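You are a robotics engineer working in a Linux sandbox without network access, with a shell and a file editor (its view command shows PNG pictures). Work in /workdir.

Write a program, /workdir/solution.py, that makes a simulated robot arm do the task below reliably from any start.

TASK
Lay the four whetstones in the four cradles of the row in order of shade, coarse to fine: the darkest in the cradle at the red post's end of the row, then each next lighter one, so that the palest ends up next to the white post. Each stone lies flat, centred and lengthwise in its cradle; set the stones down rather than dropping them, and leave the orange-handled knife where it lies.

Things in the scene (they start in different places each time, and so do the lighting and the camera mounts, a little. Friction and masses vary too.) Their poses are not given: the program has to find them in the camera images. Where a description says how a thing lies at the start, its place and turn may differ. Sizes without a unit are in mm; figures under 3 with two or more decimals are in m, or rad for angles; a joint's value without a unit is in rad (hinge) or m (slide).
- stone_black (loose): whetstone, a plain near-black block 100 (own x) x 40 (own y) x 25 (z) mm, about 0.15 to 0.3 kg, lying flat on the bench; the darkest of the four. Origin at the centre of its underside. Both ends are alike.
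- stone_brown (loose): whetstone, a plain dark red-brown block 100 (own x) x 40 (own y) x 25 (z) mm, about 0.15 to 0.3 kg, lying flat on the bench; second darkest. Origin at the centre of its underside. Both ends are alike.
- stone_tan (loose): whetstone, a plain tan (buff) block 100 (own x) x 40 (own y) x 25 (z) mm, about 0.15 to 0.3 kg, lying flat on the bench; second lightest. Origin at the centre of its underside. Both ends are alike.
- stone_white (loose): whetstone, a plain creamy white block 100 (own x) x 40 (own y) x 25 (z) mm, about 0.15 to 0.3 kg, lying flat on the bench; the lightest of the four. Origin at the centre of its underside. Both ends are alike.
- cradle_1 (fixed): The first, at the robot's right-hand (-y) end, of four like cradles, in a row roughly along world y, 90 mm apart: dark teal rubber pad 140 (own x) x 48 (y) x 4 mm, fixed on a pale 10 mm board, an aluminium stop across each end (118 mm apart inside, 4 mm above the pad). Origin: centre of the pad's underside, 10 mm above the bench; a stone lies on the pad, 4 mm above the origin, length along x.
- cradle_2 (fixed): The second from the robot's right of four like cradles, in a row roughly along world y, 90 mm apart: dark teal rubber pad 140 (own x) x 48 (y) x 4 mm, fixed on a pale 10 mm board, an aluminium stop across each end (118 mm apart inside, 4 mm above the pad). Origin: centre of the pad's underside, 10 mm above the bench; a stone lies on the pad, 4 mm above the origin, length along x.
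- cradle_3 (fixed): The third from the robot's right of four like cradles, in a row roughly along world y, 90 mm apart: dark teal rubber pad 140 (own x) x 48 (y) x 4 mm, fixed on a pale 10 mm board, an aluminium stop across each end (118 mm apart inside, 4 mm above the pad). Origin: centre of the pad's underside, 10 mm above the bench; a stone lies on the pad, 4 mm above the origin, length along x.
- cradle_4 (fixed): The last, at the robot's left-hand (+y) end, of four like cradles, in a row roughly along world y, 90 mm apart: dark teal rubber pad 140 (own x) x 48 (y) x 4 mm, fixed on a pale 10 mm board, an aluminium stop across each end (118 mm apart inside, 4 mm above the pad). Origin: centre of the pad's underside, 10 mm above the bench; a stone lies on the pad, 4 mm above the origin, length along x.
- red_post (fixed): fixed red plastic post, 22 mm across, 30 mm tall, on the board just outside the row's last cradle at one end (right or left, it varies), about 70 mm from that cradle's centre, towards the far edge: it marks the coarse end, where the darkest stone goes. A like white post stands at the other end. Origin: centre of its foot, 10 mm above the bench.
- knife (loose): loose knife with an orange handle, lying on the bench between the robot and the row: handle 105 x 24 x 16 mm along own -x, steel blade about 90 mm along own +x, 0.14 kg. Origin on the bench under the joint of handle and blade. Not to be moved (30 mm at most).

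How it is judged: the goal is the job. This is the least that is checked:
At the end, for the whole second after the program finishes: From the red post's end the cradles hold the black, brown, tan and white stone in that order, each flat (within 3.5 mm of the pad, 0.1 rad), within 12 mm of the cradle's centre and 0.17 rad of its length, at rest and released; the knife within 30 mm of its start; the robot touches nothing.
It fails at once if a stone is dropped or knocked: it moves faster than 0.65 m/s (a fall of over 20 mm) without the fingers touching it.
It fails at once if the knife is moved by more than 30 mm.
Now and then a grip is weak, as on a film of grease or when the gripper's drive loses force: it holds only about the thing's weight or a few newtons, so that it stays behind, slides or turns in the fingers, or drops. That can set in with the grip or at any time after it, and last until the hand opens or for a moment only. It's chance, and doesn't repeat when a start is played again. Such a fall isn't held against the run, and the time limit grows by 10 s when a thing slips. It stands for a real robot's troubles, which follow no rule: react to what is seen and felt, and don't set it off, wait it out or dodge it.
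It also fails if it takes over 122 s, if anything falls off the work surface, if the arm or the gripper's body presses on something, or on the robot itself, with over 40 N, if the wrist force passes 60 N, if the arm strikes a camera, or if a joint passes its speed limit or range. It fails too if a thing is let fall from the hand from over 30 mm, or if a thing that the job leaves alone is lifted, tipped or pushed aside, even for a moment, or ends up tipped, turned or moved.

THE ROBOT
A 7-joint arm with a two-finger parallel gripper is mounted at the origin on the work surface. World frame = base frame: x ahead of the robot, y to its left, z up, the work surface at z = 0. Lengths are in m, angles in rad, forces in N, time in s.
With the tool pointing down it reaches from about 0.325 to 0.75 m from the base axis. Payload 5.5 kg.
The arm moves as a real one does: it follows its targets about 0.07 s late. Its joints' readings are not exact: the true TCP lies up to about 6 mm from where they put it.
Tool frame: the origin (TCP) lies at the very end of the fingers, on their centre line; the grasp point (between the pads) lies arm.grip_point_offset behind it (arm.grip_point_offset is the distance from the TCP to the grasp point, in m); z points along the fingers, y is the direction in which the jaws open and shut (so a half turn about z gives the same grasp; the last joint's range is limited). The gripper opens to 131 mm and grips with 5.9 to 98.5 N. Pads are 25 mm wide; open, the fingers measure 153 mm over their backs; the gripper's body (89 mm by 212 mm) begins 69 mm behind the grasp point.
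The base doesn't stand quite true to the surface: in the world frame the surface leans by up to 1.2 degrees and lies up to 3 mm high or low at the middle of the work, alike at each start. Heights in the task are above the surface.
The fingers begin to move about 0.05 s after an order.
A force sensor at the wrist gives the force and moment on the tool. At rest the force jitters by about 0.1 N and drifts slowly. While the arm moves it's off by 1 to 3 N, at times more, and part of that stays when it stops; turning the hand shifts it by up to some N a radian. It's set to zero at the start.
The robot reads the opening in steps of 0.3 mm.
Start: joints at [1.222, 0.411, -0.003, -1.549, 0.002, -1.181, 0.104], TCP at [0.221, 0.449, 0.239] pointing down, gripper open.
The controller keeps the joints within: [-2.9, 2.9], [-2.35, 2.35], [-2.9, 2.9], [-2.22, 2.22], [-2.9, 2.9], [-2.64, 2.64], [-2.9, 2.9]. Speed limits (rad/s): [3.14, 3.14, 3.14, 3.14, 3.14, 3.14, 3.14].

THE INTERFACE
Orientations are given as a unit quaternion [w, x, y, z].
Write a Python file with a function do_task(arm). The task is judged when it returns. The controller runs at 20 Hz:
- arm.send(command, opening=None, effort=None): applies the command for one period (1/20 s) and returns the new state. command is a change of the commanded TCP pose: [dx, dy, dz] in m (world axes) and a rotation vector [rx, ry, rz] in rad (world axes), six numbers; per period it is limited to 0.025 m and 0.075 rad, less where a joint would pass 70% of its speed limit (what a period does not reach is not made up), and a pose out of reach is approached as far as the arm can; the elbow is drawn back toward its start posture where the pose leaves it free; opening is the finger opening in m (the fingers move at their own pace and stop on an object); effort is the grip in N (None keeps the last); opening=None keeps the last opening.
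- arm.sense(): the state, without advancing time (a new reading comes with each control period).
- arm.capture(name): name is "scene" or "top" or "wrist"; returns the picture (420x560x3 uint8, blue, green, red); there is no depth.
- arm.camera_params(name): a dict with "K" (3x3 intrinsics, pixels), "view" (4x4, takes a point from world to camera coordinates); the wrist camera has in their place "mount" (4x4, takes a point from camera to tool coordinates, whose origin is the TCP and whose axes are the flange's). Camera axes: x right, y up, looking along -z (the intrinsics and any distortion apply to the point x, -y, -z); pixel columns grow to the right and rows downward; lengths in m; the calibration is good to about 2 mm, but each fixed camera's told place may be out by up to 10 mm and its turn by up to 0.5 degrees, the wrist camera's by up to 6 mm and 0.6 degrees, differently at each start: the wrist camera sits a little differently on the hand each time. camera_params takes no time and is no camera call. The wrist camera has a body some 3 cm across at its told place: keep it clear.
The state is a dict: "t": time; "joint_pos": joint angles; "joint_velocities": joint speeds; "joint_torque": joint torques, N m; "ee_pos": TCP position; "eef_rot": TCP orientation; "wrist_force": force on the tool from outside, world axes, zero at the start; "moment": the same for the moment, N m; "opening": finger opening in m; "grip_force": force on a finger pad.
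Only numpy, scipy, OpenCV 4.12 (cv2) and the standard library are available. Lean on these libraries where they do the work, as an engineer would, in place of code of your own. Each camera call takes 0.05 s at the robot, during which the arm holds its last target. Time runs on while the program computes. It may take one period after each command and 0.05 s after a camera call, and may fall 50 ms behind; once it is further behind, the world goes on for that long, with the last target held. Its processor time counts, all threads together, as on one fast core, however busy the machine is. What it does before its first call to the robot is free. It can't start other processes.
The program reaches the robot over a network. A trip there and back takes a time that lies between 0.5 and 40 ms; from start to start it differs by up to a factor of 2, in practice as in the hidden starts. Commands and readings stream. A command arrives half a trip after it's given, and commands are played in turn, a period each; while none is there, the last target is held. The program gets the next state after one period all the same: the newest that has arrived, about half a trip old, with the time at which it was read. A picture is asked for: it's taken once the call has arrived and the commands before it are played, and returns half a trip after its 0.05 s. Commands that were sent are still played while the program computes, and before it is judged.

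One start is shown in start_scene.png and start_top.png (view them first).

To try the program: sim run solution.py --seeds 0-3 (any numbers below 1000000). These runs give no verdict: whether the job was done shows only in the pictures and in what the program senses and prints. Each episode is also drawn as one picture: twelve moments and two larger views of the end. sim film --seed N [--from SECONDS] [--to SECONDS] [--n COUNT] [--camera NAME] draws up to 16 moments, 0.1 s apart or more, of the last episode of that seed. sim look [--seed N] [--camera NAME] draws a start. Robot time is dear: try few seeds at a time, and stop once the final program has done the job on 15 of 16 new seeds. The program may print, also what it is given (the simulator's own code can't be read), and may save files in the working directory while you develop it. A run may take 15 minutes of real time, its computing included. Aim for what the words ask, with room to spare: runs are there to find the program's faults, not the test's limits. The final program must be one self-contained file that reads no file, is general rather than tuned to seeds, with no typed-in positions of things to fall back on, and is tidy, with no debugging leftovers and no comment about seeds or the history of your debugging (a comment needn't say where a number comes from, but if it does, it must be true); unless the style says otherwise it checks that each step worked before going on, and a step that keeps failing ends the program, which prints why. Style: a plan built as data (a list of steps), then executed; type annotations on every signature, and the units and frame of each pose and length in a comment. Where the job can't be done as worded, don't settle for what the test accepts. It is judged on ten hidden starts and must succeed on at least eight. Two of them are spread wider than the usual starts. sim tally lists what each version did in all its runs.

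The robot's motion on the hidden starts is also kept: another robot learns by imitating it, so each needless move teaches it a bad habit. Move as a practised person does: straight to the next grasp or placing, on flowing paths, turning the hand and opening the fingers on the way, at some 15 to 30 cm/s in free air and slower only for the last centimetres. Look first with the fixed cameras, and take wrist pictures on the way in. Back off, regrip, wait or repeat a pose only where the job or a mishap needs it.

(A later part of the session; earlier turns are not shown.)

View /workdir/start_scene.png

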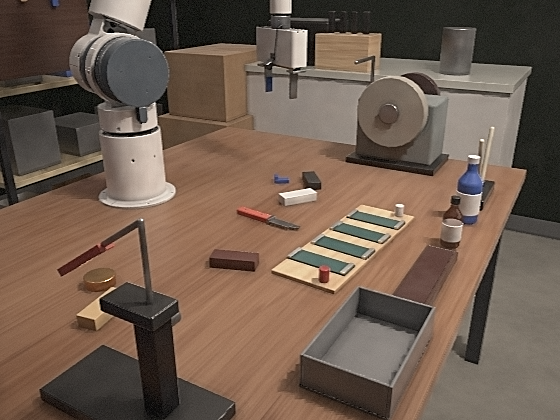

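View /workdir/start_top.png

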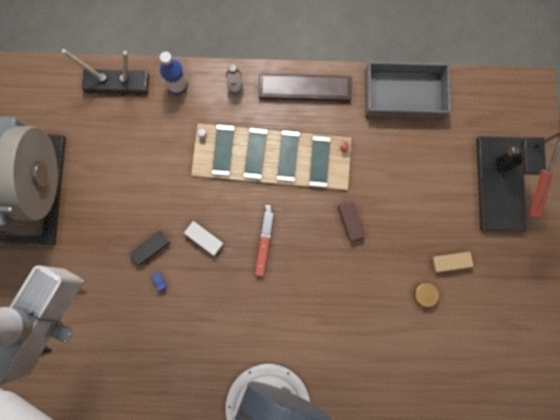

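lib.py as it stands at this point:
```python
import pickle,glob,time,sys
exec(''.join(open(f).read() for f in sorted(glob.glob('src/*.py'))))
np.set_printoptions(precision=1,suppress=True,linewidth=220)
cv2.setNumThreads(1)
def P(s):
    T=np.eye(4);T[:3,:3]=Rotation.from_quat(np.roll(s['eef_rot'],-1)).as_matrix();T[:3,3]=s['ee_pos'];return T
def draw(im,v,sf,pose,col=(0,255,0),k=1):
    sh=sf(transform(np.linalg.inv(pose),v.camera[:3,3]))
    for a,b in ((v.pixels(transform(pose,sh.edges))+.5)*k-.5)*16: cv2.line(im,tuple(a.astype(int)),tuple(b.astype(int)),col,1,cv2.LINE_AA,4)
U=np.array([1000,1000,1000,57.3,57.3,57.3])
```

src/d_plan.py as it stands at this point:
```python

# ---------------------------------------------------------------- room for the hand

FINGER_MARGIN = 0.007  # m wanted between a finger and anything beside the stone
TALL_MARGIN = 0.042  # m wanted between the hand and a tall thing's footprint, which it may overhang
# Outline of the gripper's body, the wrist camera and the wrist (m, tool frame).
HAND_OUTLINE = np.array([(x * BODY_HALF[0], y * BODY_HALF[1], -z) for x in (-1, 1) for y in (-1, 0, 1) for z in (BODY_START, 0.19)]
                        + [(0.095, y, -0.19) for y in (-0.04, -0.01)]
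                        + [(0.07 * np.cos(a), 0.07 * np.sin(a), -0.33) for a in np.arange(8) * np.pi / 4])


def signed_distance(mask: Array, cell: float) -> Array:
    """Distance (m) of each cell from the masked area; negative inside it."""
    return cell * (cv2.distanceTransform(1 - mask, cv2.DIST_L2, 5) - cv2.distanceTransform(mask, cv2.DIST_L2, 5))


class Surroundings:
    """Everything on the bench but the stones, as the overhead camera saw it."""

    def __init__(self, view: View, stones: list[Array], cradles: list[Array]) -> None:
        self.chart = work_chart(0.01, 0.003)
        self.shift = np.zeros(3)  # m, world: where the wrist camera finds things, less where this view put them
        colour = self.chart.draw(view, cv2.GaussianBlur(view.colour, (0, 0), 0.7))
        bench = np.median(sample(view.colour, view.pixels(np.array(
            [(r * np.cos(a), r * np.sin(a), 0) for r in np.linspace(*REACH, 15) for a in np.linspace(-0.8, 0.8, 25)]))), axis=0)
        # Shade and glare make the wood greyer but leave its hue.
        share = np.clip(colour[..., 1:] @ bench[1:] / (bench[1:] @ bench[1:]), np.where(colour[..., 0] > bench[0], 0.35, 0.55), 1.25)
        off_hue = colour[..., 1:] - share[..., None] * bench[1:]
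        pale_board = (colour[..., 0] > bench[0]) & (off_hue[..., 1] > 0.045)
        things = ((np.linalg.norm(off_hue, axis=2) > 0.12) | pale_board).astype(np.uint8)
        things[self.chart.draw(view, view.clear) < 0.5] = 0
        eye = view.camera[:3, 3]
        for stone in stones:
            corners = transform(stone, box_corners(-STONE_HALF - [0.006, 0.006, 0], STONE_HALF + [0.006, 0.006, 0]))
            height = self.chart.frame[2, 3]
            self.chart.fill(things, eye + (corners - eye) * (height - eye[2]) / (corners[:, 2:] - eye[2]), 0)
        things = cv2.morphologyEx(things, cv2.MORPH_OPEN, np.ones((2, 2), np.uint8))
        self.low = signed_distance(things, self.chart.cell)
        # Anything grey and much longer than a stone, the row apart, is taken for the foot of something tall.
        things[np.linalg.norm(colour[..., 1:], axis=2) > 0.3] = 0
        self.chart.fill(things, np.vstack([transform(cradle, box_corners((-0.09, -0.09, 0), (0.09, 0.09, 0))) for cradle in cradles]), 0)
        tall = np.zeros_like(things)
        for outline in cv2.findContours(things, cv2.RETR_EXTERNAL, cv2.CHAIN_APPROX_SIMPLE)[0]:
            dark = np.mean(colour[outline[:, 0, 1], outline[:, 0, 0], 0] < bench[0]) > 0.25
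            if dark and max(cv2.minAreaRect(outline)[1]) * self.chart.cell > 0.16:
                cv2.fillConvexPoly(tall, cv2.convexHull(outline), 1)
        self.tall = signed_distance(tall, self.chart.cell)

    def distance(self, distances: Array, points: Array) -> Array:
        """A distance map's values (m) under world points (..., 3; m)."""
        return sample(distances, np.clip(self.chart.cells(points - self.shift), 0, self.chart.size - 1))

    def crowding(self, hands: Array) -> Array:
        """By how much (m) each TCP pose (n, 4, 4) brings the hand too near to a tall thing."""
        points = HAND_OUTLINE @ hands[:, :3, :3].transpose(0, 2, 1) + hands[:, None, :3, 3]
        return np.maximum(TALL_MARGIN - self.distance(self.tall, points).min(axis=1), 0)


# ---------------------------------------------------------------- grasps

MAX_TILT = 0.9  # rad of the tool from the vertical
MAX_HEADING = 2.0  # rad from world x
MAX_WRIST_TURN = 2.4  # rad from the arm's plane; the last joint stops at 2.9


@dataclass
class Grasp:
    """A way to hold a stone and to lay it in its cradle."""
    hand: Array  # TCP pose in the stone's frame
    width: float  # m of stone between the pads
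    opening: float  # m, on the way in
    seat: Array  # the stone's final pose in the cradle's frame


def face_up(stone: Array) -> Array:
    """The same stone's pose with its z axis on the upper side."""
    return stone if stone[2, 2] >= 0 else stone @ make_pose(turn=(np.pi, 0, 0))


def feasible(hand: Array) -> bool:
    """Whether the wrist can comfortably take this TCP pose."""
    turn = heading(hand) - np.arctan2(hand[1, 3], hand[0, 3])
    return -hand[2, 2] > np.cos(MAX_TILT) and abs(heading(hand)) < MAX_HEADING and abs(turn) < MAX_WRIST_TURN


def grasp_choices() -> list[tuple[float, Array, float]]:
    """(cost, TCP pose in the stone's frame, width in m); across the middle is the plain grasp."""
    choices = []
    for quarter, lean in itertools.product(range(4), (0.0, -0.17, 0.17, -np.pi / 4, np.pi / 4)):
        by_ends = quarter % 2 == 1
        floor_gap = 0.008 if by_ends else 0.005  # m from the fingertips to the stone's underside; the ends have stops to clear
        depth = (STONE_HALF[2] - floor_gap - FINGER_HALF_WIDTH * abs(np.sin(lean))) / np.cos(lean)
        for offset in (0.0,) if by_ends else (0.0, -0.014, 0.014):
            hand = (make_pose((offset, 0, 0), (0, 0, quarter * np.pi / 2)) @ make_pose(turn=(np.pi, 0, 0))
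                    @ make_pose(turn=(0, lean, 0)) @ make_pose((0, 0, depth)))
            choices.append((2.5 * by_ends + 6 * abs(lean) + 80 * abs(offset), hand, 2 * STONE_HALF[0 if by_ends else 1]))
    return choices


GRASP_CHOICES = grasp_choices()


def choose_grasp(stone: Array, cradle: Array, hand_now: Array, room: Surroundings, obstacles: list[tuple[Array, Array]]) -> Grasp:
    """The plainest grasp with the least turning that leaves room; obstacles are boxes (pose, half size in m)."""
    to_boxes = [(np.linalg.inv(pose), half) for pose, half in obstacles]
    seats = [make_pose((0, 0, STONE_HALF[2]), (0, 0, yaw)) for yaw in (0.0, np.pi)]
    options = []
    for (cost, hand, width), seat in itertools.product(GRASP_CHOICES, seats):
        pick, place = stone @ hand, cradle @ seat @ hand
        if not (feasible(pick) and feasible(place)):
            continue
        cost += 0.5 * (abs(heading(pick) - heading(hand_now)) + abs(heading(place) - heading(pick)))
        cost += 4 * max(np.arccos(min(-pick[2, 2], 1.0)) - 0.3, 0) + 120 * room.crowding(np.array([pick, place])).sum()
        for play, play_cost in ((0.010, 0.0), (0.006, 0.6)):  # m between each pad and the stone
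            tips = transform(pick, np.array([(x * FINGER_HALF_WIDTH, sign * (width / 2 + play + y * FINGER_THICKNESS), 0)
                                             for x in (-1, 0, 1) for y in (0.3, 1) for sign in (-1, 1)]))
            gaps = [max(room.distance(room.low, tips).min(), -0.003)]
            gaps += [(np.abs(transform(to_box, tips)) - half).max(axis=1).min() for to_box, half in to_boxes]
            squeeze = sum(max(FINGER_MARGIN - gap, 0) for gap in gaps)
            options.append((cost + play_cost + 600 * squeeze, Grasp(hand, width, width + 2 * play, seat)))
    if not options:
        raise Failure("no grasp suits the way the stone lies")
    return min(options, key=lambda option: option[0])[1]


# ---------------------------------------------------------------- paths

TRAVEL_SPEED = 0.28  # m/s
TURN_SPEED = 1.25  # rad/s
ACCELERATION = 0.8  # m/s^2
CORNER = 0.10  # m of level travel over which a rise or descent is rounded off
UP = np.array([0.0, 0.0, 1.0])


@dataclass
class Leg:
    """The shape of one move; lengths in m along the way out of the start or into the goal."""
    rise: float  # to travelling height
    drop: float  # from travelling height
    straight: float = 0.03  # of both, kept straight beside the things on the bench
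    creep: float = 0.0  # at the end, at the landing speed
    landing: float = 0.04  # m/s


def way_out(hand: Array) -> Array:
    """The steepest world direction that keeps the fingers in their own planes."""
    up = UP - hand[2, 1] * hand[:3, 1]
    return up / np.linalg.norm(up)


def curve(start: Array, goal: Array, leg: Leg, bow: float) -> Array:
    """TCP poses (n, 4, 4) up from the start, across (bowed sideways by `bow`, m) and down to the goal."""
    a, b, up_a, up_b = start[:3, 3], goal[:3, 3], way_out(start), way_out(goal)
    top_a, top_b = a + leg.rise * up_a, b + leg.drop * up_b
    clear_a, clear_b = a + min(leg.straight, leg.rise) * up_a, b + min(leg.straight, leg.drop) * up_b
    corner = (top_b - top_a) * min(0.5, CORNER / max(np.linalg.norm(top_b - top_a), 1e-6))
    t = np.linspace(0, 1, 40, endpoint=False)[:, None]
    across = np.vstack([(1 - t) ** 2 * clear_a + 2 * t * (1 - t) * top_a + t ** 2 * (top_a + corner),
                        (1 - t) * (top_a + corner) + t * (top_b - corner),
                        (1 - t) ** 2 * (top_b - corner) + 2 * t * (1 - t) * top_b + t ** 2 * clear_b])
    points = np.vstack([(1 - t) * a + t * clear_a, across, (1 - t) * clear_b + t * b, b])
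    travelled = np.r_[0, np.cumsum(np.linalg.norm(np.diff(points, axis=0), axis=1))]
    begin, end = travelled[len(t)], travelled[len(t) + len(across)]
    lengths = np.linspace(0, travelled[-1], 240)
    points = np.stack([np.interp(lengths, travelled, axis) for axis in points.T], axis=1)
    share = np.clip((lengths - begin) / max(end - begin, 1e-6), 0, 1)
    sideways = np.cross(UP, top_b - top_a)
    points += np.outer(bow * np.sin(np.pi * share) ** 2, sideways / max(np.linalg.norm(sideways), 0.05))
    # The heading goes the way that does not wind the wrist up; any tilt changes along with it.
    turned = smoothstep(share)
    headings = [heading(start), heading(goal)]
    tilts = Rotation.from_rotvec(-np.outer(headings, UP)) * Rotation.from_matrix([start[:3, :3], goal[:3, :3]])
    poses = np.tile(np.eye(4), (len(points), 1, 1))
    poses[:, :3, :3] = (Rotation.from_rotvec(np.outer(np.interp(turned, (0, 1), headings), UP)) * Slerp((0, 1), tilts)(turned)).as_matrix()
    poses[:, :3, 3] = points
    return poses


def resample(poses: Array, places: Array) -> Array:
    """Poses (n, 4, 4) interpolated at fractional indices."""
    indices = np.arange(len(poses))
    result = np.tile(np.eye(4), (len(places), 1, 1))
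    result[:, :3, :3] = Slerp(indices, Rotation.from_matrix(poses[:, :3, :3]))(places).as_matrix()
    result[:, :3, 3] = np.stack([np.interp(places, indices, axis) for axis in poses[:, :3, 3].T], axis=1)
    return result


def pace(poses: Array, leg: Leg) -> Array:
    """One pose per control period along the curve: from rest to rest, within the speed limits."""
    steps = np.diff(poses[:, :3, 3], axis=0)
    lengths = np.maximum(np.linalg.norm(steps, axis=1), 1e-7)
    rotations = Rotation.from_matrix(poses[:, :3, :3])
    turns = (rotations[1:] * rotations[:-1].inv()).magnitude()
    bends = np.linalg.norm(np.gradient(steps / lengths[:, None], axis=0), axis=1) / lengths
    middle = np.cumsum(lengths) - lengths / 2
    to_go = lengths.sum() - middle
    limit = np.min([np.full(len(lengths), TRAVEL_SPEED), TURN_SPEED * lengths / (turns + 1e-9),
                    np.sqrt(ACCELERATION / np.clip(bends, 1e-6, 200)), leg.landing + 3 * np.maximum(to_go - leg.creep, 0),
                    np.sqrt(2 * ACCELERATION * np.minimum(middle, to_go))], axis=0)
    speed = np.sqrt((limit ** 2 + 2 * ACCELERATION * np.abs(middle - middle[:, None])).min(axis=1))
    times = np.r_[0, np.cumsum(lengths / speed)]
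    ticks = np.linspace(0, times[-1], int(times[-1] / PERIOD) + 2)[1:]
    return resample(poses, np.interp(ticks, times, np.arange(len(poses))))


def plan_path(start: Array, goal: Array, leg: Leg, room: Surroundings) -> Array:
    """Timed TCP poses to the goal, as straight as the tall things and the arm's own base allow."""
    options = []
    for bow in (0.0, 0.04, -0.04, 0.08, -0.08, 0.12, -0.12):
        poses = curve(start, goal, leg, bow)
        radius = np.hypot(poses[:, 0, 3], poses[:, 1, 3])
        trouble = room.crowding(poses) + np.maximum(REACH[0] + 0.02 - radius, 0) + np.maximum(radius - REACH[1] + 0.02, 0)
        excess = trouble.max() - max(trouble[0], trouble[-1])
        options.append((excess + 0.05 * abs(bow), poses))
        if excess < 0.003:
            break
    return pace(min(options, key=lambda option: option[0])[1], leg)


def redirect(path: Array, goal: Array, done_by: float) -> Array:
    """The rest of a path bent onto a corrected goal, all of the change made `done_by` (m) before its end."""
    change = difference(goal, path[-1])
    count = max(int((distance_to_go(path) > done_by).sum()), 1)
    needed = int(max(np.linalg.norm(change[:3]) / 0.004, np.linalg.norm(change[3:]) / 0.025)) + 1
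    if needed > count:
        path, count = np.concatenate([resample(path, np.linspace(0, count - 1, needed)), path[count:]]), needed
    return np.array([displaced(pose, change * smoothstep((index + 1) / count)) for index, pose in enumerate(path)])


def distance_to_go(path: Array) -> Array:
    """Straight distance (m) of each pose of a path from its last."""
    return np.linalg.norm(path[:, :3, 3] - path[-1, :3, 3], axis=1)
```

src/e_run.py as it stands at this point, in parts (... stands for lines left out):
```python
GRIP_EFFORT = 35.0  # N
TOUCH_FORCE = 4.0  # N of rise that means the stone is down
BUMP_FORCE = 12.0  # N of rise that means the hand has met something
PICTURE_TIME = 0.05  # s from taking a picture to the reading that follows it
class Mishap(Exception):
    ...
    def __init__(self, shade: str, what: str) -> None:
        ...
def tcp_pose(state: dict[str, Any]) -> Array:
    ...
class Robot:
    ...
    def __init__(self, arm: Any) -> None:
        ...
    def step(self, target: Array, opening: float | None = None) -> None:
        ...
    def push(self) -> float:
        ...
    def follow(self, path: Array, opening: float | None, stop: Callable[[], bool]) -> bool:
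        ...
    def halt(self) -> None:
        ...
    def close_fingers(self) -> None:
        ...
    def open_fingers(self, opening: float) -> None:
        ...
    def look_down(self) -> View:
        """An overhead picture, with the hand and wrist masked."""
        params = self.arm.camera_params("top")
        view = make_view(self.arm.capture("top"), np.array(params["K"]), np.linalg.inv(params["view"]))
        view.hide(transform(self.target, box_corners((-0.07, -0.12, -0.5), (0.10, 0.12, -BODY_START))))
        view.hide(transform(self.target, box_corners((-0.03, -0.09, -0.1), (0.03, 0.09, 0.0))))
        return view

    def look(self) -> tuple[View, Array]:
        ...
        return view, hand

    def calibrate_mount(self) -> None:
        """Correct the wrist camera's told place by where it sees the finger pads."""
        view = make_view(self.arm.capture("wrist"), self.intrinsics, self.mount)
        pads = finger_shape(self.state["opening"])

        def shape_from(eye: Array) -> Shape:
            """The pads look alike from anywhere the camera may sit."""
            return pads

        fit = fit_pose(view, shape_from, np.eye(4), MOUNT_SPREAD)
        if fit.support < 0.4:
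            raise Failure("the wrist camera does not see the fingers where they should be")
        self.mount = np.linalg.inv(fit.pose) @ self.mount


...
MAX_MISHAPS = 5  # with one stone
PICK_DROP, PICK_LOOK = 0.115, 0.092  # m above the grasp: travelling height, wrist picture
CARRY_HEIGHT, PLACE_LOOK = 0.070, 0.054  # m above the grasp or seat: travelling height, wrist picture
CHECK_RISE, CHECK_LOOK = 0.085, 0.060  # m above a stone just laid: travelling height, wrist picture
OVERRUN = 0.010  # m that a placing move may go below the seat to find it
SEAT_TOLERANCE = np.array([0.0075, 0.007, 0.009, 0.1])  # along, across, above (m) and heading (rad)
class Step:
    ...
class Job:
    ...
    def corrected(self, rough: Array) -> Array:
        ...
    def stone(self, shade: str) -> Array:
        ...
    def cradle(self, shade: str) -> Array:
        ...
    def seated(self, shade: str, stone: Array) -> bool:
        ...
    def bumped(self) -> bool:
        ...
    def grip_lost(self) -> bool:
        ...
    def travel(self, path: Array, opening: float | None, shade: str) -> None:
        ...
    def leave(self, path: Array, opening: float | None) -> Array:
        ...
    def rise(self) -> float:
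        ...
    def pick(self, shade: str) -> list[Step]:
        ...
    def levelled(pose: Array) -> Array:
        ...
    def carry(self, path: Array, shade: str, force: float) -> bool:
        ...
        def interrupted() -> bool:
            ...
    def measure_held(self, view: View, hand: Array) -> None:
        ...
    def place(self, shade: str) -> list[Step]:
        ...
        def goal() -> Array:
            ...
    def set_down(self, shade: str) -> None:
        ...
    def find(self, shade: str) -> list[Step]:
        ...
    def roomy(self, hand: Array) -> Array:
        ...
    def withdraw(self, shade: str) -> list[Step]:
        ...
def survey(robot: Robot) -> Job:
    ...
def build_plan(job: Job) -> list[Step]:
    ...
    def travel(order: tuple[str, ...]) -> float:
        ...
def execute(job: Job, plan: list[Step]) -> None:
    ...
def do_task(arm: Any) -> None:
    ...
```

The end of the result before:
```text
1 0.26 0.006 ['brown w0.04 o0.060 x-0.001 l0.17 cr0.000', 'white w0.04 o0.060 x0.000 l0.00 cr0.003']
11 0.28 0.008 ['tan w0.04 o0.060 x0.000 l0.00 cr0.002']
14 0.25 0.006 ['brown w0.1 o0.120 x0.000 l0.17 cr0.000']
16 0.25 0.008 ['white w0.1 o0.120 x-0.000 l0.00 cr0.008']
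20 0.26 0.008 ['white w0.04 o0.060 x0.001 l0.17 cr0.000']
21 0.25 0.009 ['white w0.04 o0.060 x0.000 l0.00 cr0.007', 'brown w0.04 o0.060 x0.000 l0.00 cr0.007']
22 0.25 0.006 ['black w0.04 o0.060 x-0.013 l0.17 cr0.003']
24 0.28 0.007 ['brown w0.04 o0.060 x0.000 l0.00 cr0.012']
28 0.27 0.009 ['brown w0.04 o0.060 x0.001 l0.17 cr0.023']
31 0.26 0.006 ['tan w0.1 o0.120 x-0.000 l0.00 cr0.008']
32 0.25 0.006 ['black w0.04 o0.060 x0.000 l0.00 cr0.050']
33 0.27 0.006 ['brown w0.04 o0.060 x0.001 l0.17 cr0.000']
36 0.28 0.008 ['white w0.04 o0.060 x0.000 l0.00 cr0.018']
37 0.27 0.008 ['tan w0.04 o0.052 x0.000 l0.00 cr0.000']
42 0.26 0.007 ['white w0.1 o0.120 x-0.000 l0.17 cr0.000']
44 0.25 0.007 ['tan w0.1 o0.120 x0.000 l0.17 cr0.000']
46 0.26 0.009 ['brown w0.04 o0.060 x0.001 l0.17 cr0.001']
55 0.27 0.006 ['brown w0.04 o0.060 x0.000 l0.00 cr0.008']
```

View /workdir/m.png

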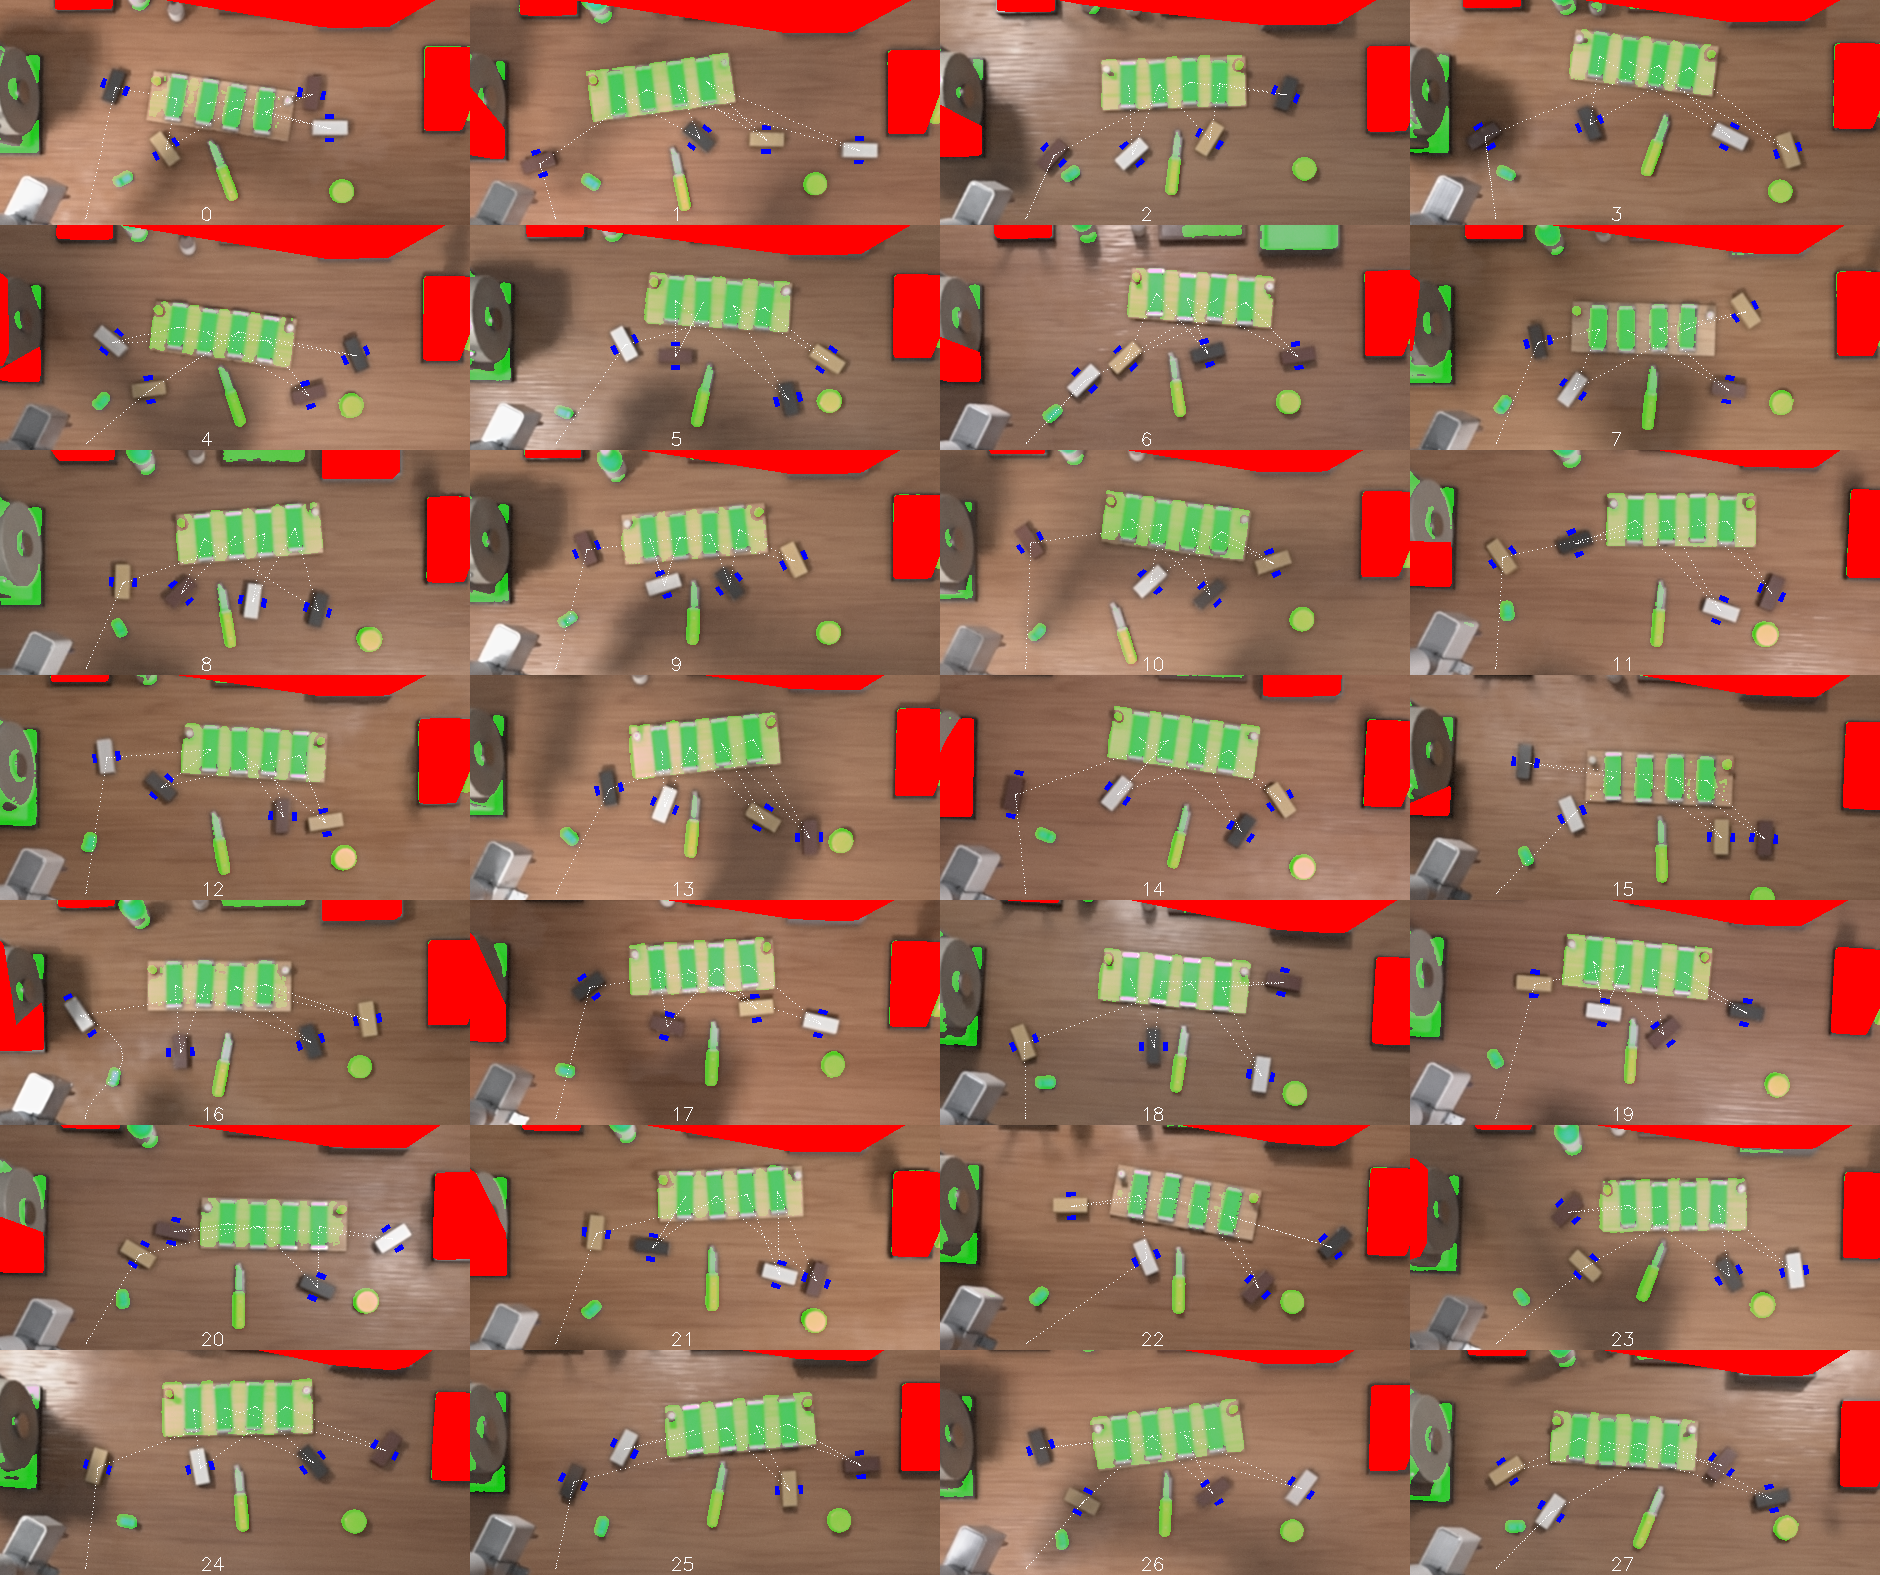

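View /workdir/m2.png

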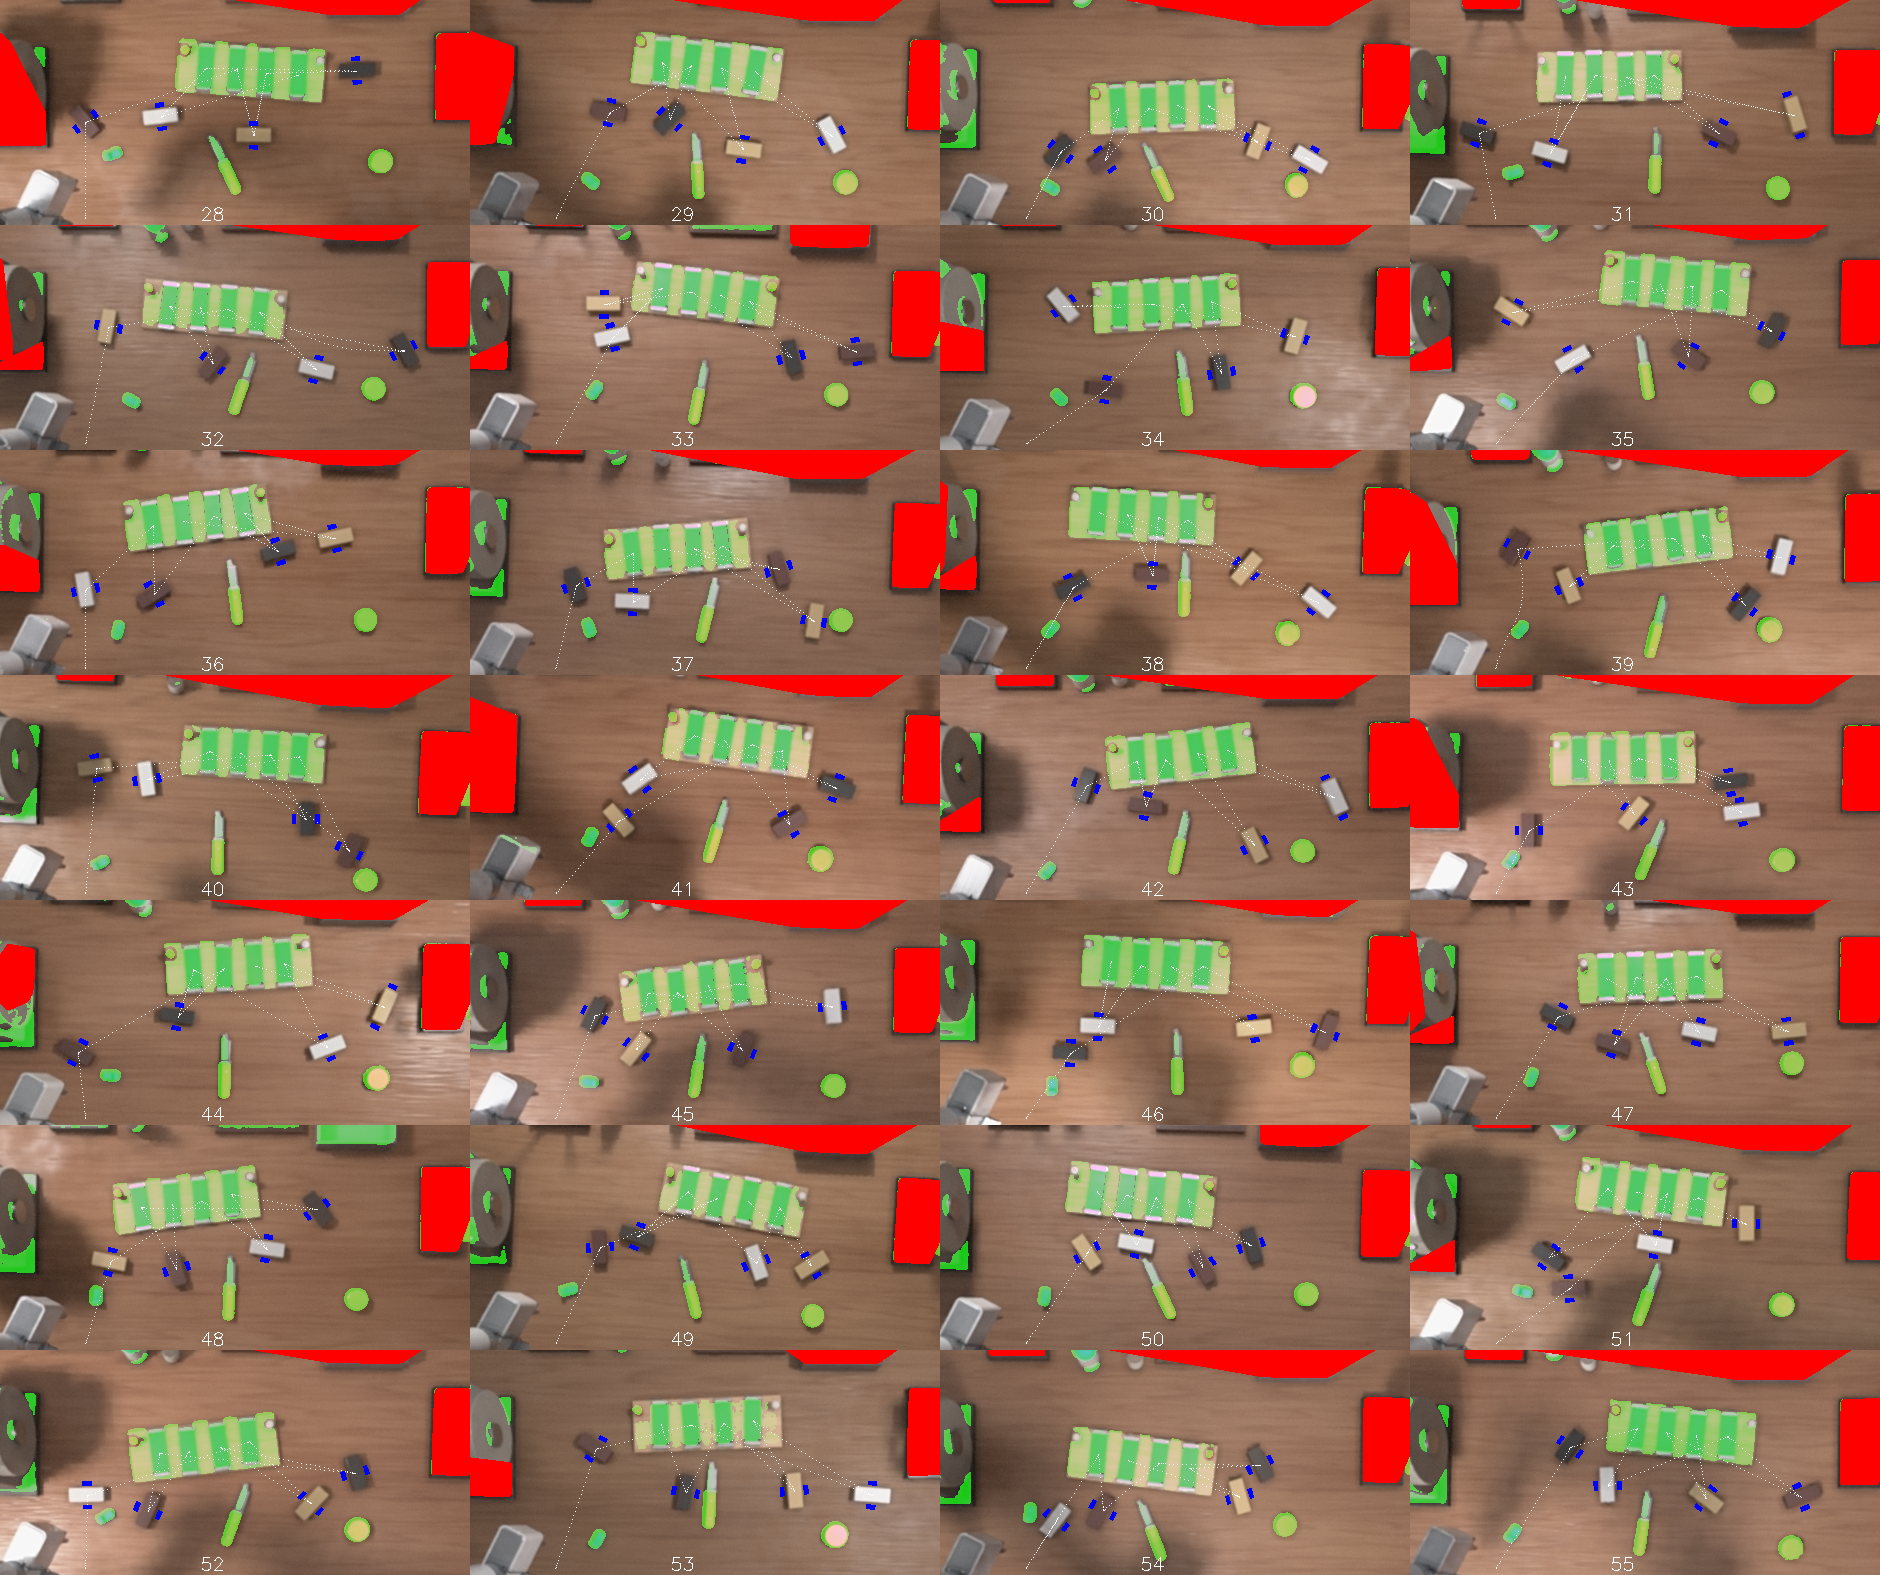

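```bash
cd /workdir; python3 - <<'E'
s=open('src/d_plan.py').read()
i=s.index("        off_hue = colour");j=s.index("    def distance(self")
s=s[:i]+'''        things = (np.linalg.norm(colour[..., 1:] - share[..., None] * bench[1:], axis=2) > 0.11).astype(np.uint8)
        things[self.chart.draw(view, view.clear) < 0.5] = 0
        eye, height = view.camera[:3, 3], self.chart.frame[2, 3]
        for stone in stones:
            corners = transform(stone, box_corners(-STONE_HALF - [0.006, 0.006, 0], STONE_HALF + [0.006, 0.006, 0]))
            self.chart.fill(things, eye + (corners - eye) * (height - eye[2]) / (corners[:, 2:] - eye[2]), 0)
        things = cv2.morphologyEx(things, cv2.MORPH_OPEN, np.ones((3, 3), np.uint8))
        # What stands around the rim of the reach is machines, bottles and trays: taken as tall, its pieces joined up.
        tall = things.copy()
        cv2.circle(tall, tuple(self.chart.cells(np.zeros(3)).round().astype(int)), round(RIM / self.chart.cell), 0, -1)
        self.chart.fill(tall, around(cradles, BOARD_EDGE + 0.02), 0)
        for stone in stones:
            self.chart.fill(tall, around([stone], STONE_HALF[0] + 0.015), 0)
        join = 2 * round(0.13 / self.chart.cell) + 1
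        self.tall = signed_distance(cv2.morphologyEx(tall, cv2.MORPH_CLOSE, np.ones((join, join), np.uint8)), self.chart.cell)
        self.chart.fill(things, around(cradles, BOARD_EDGE), 1)
        self.low = signed_distance(things, self.chart.cell)

'''+s[j:]
s=s.replace('''class Surroundings:''','''def around(poses: list[Array], half_side: float) -> Array:
    """World corners (m) of a square of this half side (m) about each pose."""
    return np.vstack([transform(pose, box_corners((-half_side, -half_side, 0), (half_side, half_side, 0))) for pose in poses])


class Surroundings:''')
s=s.replace("# Outline of the","RIM = 0.9 * REACH[1]  # m from the base axis\n# Outline of the")
open('src/d_plan.py','w').write(s)
E
sed -i 's/^CRADLE_PITCH.*/&\nBOARD_EDGE = 0.078  # from the centres of the cradles/' src/a_base.py
python3 t9.py | grep -v '\[\]'
```

View /workdir/m2.png

```text
1 0.29 0.007 ['brown w0.04 o0.060 x-0.001 l0.17 cr0.002', 'white w0.04 o0.060 x0.000 l0.00 cr0.001']
3 0.27 0.006 ['brown w0.04 o0.060 x0.014 l0.00 cr0.018', 'white w0.04 o0.060 x0.001 l0.17 cr0.000']
11 0.28 0.008 ['tan w0.04 o0.060 x0.000 l0.00 cr0.005']
14 0.3 0.006 ['brown w0.1 o0.120 x0.000 l0.17 cr0.000']
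16 0.25 0.007 ['white w0.04 o0.060 x-0.013 l0.17 cr0.034']
18 0.26 0.007 ['tan w0.04 o0.060 x0.000 l0.00 cr0.017']
20 0.25 0.008 ['white w0.04 o0.060 x0.000 l0.00 cr0.008']
22 0.27 0.007 ['black w0.04 o0.060 x-0.013 l0.17 cr0.003']
24 0.27 0.006 ['brown w0.04 o0.060 x0.000 l0.00 cr0.009']
28 0.27 0.009 ['brown w0.04 o0.060 x0.000 l0.00 cr0.037']
31 0.27 0.007 ['black w0.04 o0.060 x-0.013 l0.17 cr0.003', 'tan w0.1 o0.120 x-0.000 l0.00 cr0.005']
32 0.27 0.006 ['black w0.1 o0.120 x-0.000 l0.17 cr0.016']
33 0.27 0.007 ['brown w0.04 o0.060 x0.001 l0.17 cr0.000']
36 0.29 0.009 ['white w0.04 o0.060 x0.000 l0.00 cr0.021']
42 0.27 0.006 ['white w0.1 o0.120 x-0.000 l0.17 cr0.000']
44 0.26 0.008 ['brown w0.04 o0.060 x0.001 l0.17 cr0.000', 'tan w0.1 o0.120 x0.000 l0.00 cr0.006']
46 0.26 0.008 ['brown w0.04 o0.060 x0.001 l0.17 cr0.002']
55 0.28 0.007 ['brown w0.04 o0.060 x0.000 l0.00 cr0.005']
```

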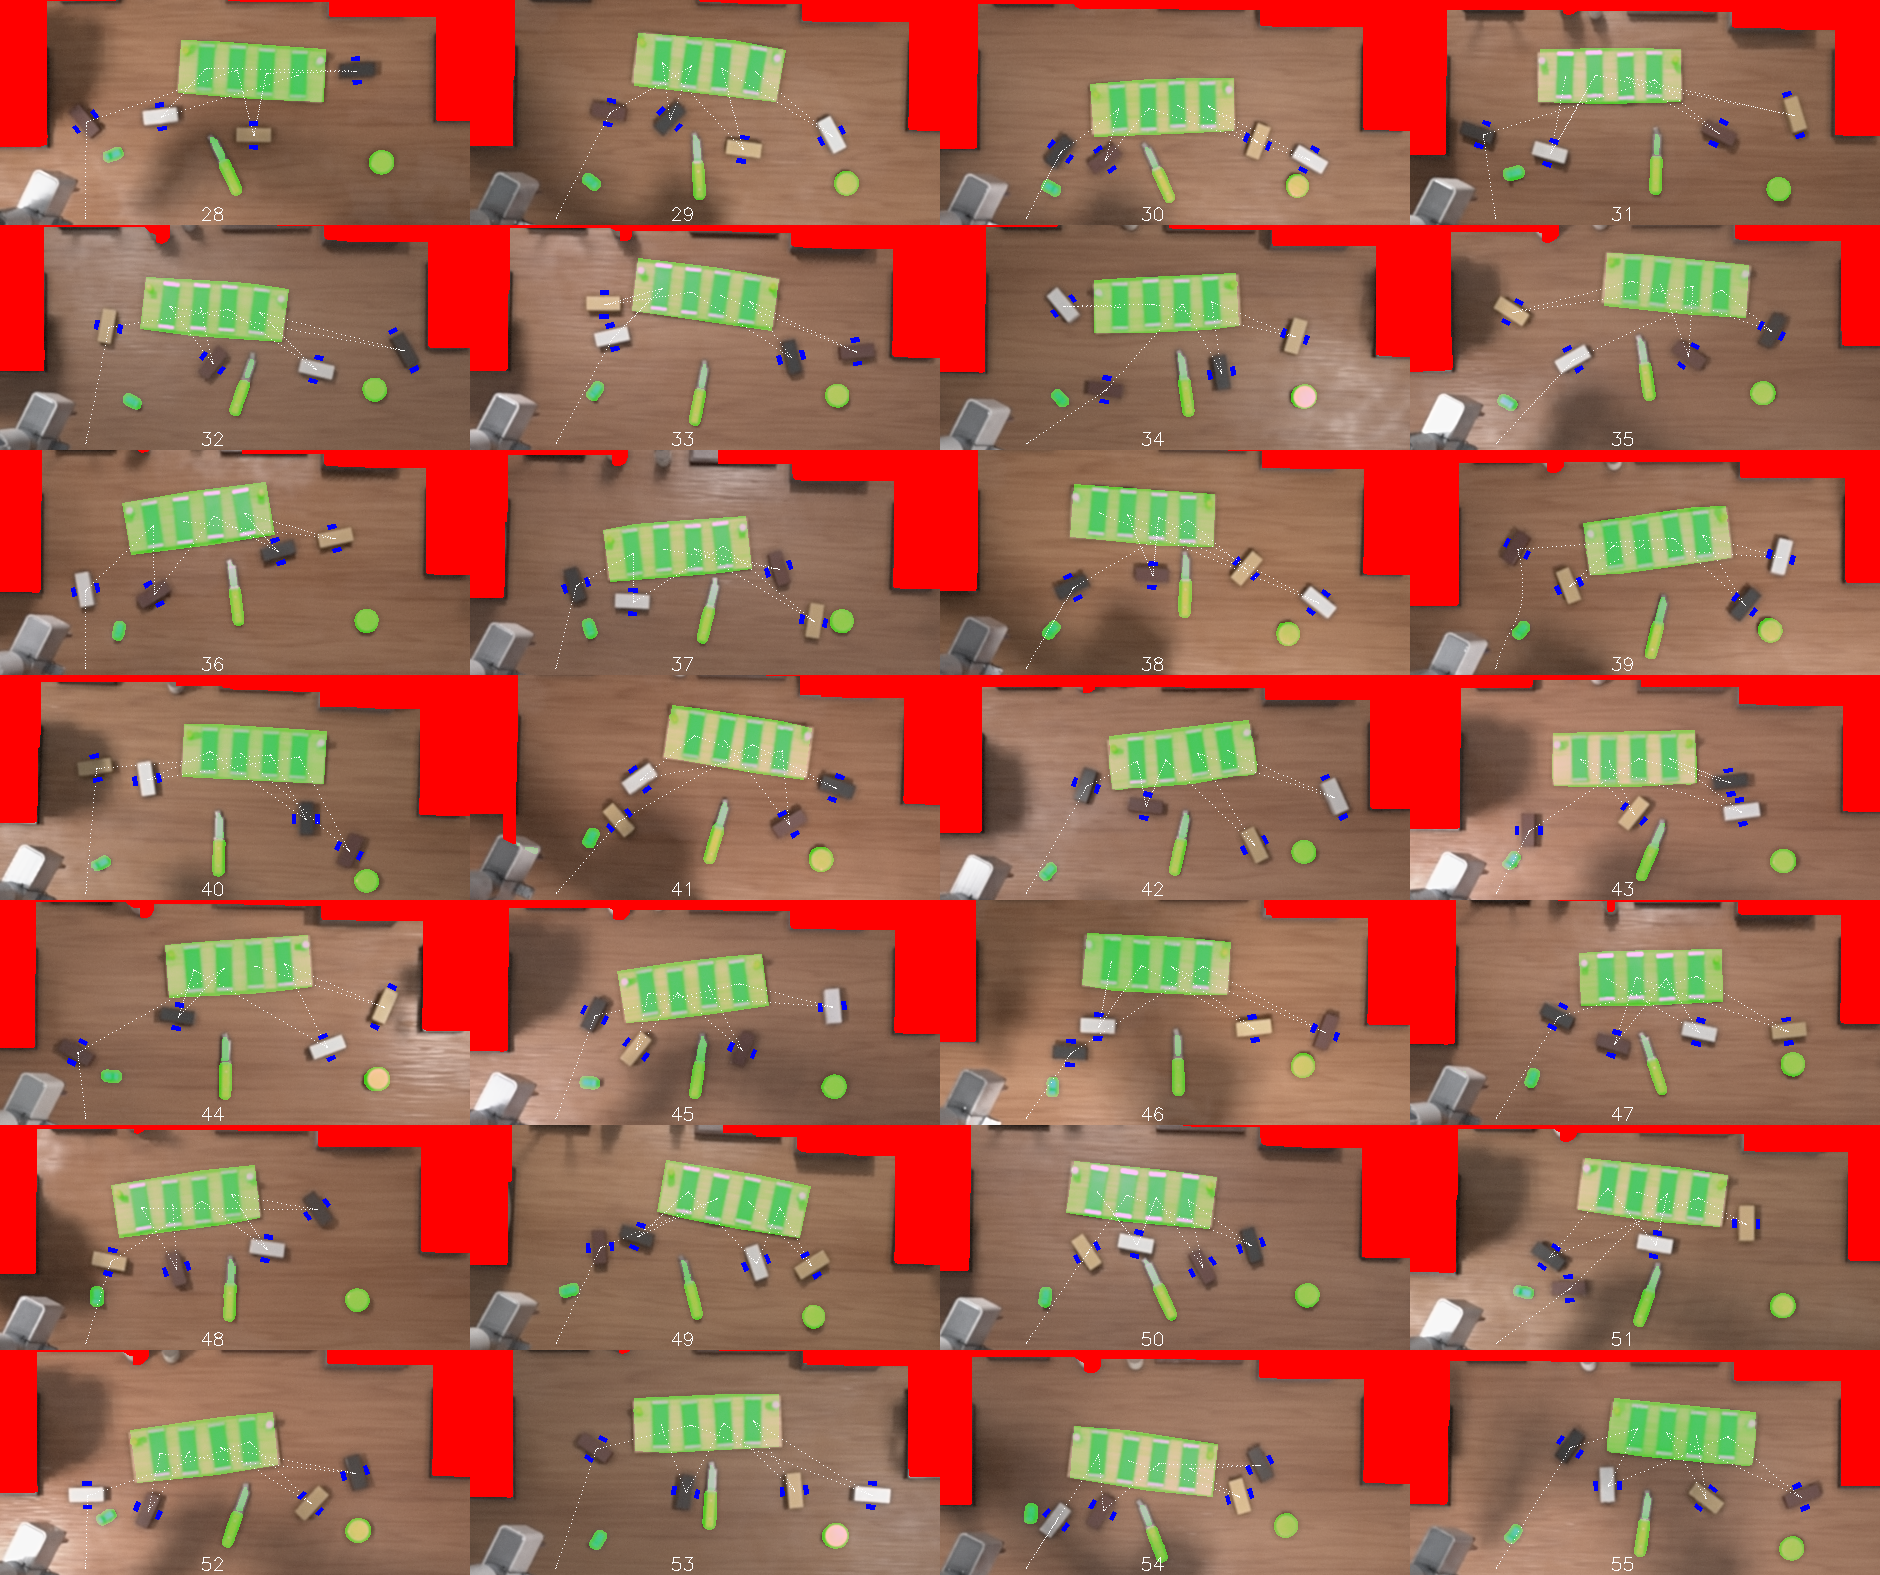

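```bash
cd /workdir; python3 - <<'E'
s=open('src/d_plan.py').read()
s=s.replace("(0.0, -0.17, 0.17, -np.pi / 4, np.pi / 4)","(0.0, -0.17, 0.17, -0.35, 0.35, -np.pi / 4, np.pi / 4)")
s=s.replace("""        cost += 4 * max(np.arccos(min(-pick[2, 2], 1.0)) - 0.3, 0) + 120 * room.crowding(np.array([pick, place])).sum()
""","""        crowding = room.crowding(np.array([pick, place]))
        cost += 4 * max(np.arccos(min(-pick[2, 2], 1.0)) - 0.35, 0) + (60 * crowding + 9000 * crowding ** 2).sum()
""")
open('src/d_plan.py','w').write(s)
E
sed -i 's/box_corners((-0.07, -0.12, -0.5), (0.10, 0.12, -BODY_START))/box_corners((-0.08, -0.13, -0.5), (0.10, 0.13, -BODY_START))/' src/e_run.py
python3 t9.py | grep -v '\[\]'
cat > dbg.py <<'E'

import pickle,time
_L=dict(H=[],fits=[],pics=[],ev=[])
_U=np.array([1000,1000,1000,57.3,57.3,57.3]); np.set_printoptions(precision=1,suppress=True,linewidth=200)
_fit=fit_pose
def fit_pose(view,sf,guess,spread,tries=1200):
    f=_fit(view,sf,guess,spread,tries)
    _L['fits'].append(dict(pic=len(_L['pics'])-1,kind=sf.__name__,cam=view.camera,K=view.intrinsics,guess=guess,spread=spread,pose=f.pose,score=f.score,support=f.support,clear=view.clear.astype(bool),i=len(_L['H'])))
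    return f
class _Arm:
    def __init__(s,a): s.a=a
    def sense(s): return s.a.sense()
    def camera_params(s,n): return s.a.camera_params(n)
    def capture(s,n):
        im=s.a.capture(n); _L['pics'].append((n,im,s.a.camera_params(n))); return im
    def send(s,c,opening=None,effort=None):
        opening,effort=_tamper(s,opening,effort)
        st=s.a.send(c,opening=opening,effort=effort); _L['H'].append((st,c,opening)); return st
def _tamper(s,o,e): return o,e
def _wrap(n):
    f=getattr(Job,n)
    def g(self,shade):
        _L['job']=self
        _L['ev'].append((n,shade,len(_L['H']))); r=f(self,shade)
        if n=='place': _L['ev'].append(('rel',shade,len(_L['H']),difference(self.stones[shade],self.cradle(shade)@self.grasp.seat)*_U,self.grasp.width,np.arccos(-self.grasp.hand[2,2])))
        return r
    setattr(Job,n,g)
for _n in ('pick','place','find','withdraw'): _wrap(_n)
_do=do_task
def do_task(arm):
    tag=time.time_ns()%10**13//10**6
    print('log',tag)
    try: _do(_Arm(arm))
    finally:
        j=_L.pop('job',None)
        if j: _L['cradles']=j.cradles; _L['stones']=j.stones
        pickle.dump(_L,open(f'/workdir/d/r_{tag}.pkl','wb'))
E
cat > mk.sh <<'E'
cat src/*.py > solution.py; cat solution.py dbg.py > debug.py
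E
cat > rep.py <<'E'
from lib import *
O=[]
for tag in sys.argv[1:]:
    L=pickle.load(open(f'd/r_{tag}.pkl','rb')); H=L['H']; rows=[]; print('==',tag)
    for e in L['ev']: rows.append((e[2],str(e[:2])+' '+' '.join(str(np.round(x,2)) for x in e[3:])))
    ims={}
    for f in L['fits']:
        rows.append((f['i']+.1,f"   {f['kind']:12} p{f['pic']} {difference(f['pose'],f['guess'])*U} at {f['pose'][:3,3]*1000} sc {f['score']:.2f} sup {f['support']:.2f}"))
        if f['kind']=='shape_from': continue
        im=ims.setdefault(f['pic'],L['pics'][f['pic']][1].copy()); draw(im,View(None,f['K'],f['cam'],None),globals()[f['kind']],f['pose'],(0,255,0) if f['support']>=.6 else (0,0,255))
    for i,r in sorted(rows,key=lambda r:r[0]): print(f"{H[min(int(i),len(H)-1)][0]['t']:.2f}",r)
    O+=[cv2.putText(im[40:360,140:470].copy(),f'{tag} p{k}',(5,15),0,.5,(255,255,255)) for k,im in ims.items()]
while len(O)%6: O.append(O[0]*0)
cv2.imwrite('m.png',np.vstack([np.hstack(O[i:i+6]) for i in range(0,len(O),6)]))
E
sh mk.sh; sim run debug.py --seeds 3-4
```

```text
1 0.25 0.008 ['brown w0.04 o0.060 x-0.001 l0.17 cr0.002', 'white w0.04 o0.060 x0.000 l0.00 cr0.001']
3 0.32 0.009 ['brown w0.04 o0.060 x0.014 l0.00 cr0.018', 'white w0.04 o0.060 x0.001 l0.17 cr0.000']
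11 0.25 0.01 ['tan w0.04 o0.060 x0.000 l0.00 cr0.005']
14 0.24 0.008 ['brown w0.1 o0.120 x0.000 l0.17 cr0.000']
16 0.24 0.009 ['white w0.1 o0.120 x-0.000 l0.35 cr0.005']
18 0.25 0.009 ['tan w0.04 o0.060 x0.001 l0.35 cr0.004']
20 0.26 0.01 ['white w0.04 o0.060 x0.000 l0.00 cr0.008']
22 0.24 0.008 ['black w0.04 o0.060 x0.001 l0.35 cr0.001']
24 0.26 0.008 ['brown w0.04 o0.060 x0.001 l0.17 cr0.002']
28 0.25 0.01 ['brown w0.04 o0.060 x-0.013 l0.35 cr0.007']
31 0.25 0.008 ['black w0.04 o0.060 x0.001 l0.35 cr0.000', 'tan w0.1 o0.120 x-0.000 l0.00 cr0.005']
32 0.27 0.008 ['black w0.1 o0.120 x-0.000 l0.35 cr0.000']
33 0.26 0.008 ['brown w0.04 o0.060 x0.001 l0.17 cr0.000']
36 0.27 0.01 ['white w0.1 o0.120 x0.000 l0.00 cr0.000']
42 0.25 0.008 ['white w0.1 o0.120 x-0.000 l0.17 cr0.000']
44 0.24 0.009 ['brown w0.04 o0.060 x0.001 l0.17 cr0.000', 'tan w0.1 o0.120 x0.000 l0.00 cr0.006']
46 0.25 0.01 ['brown w0.04 o0.060 x0.001 l0.17 cr0.002']
55 0.25 0.007 ['brown w0.04 o0.060 x0.000 l0.00 cr0.005']
seed 3: ran (23.91 s, 0.4 s of it while the program computed)
  peaks (forces smoothed over 0.04 s; joint_speed as a share of its limit): {'wrist_N': 30.43, 'joint_speed': 0.42}
  printed:
    log 3851275
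    All four stones were seen to lie in their cradles.
seed 4: ran (28.73 s, 0.7 s of it while the program computed)
  peaks (forces smoothed over 0.04 s; joint_speed as a share of its limit): {'wrist_N': 28.93, 'joint_speed': 0.39}
  printed:
    log 3851267
    9.2 s: the black stone slipped from the fingers
    All four stones were seen to lie in their cradles.
seed 3 drawn, picture: /workdir/pics/film_14_3.png
seed 4 drawn, picture: /workdir/pics/film_14_4.png
2 run
```

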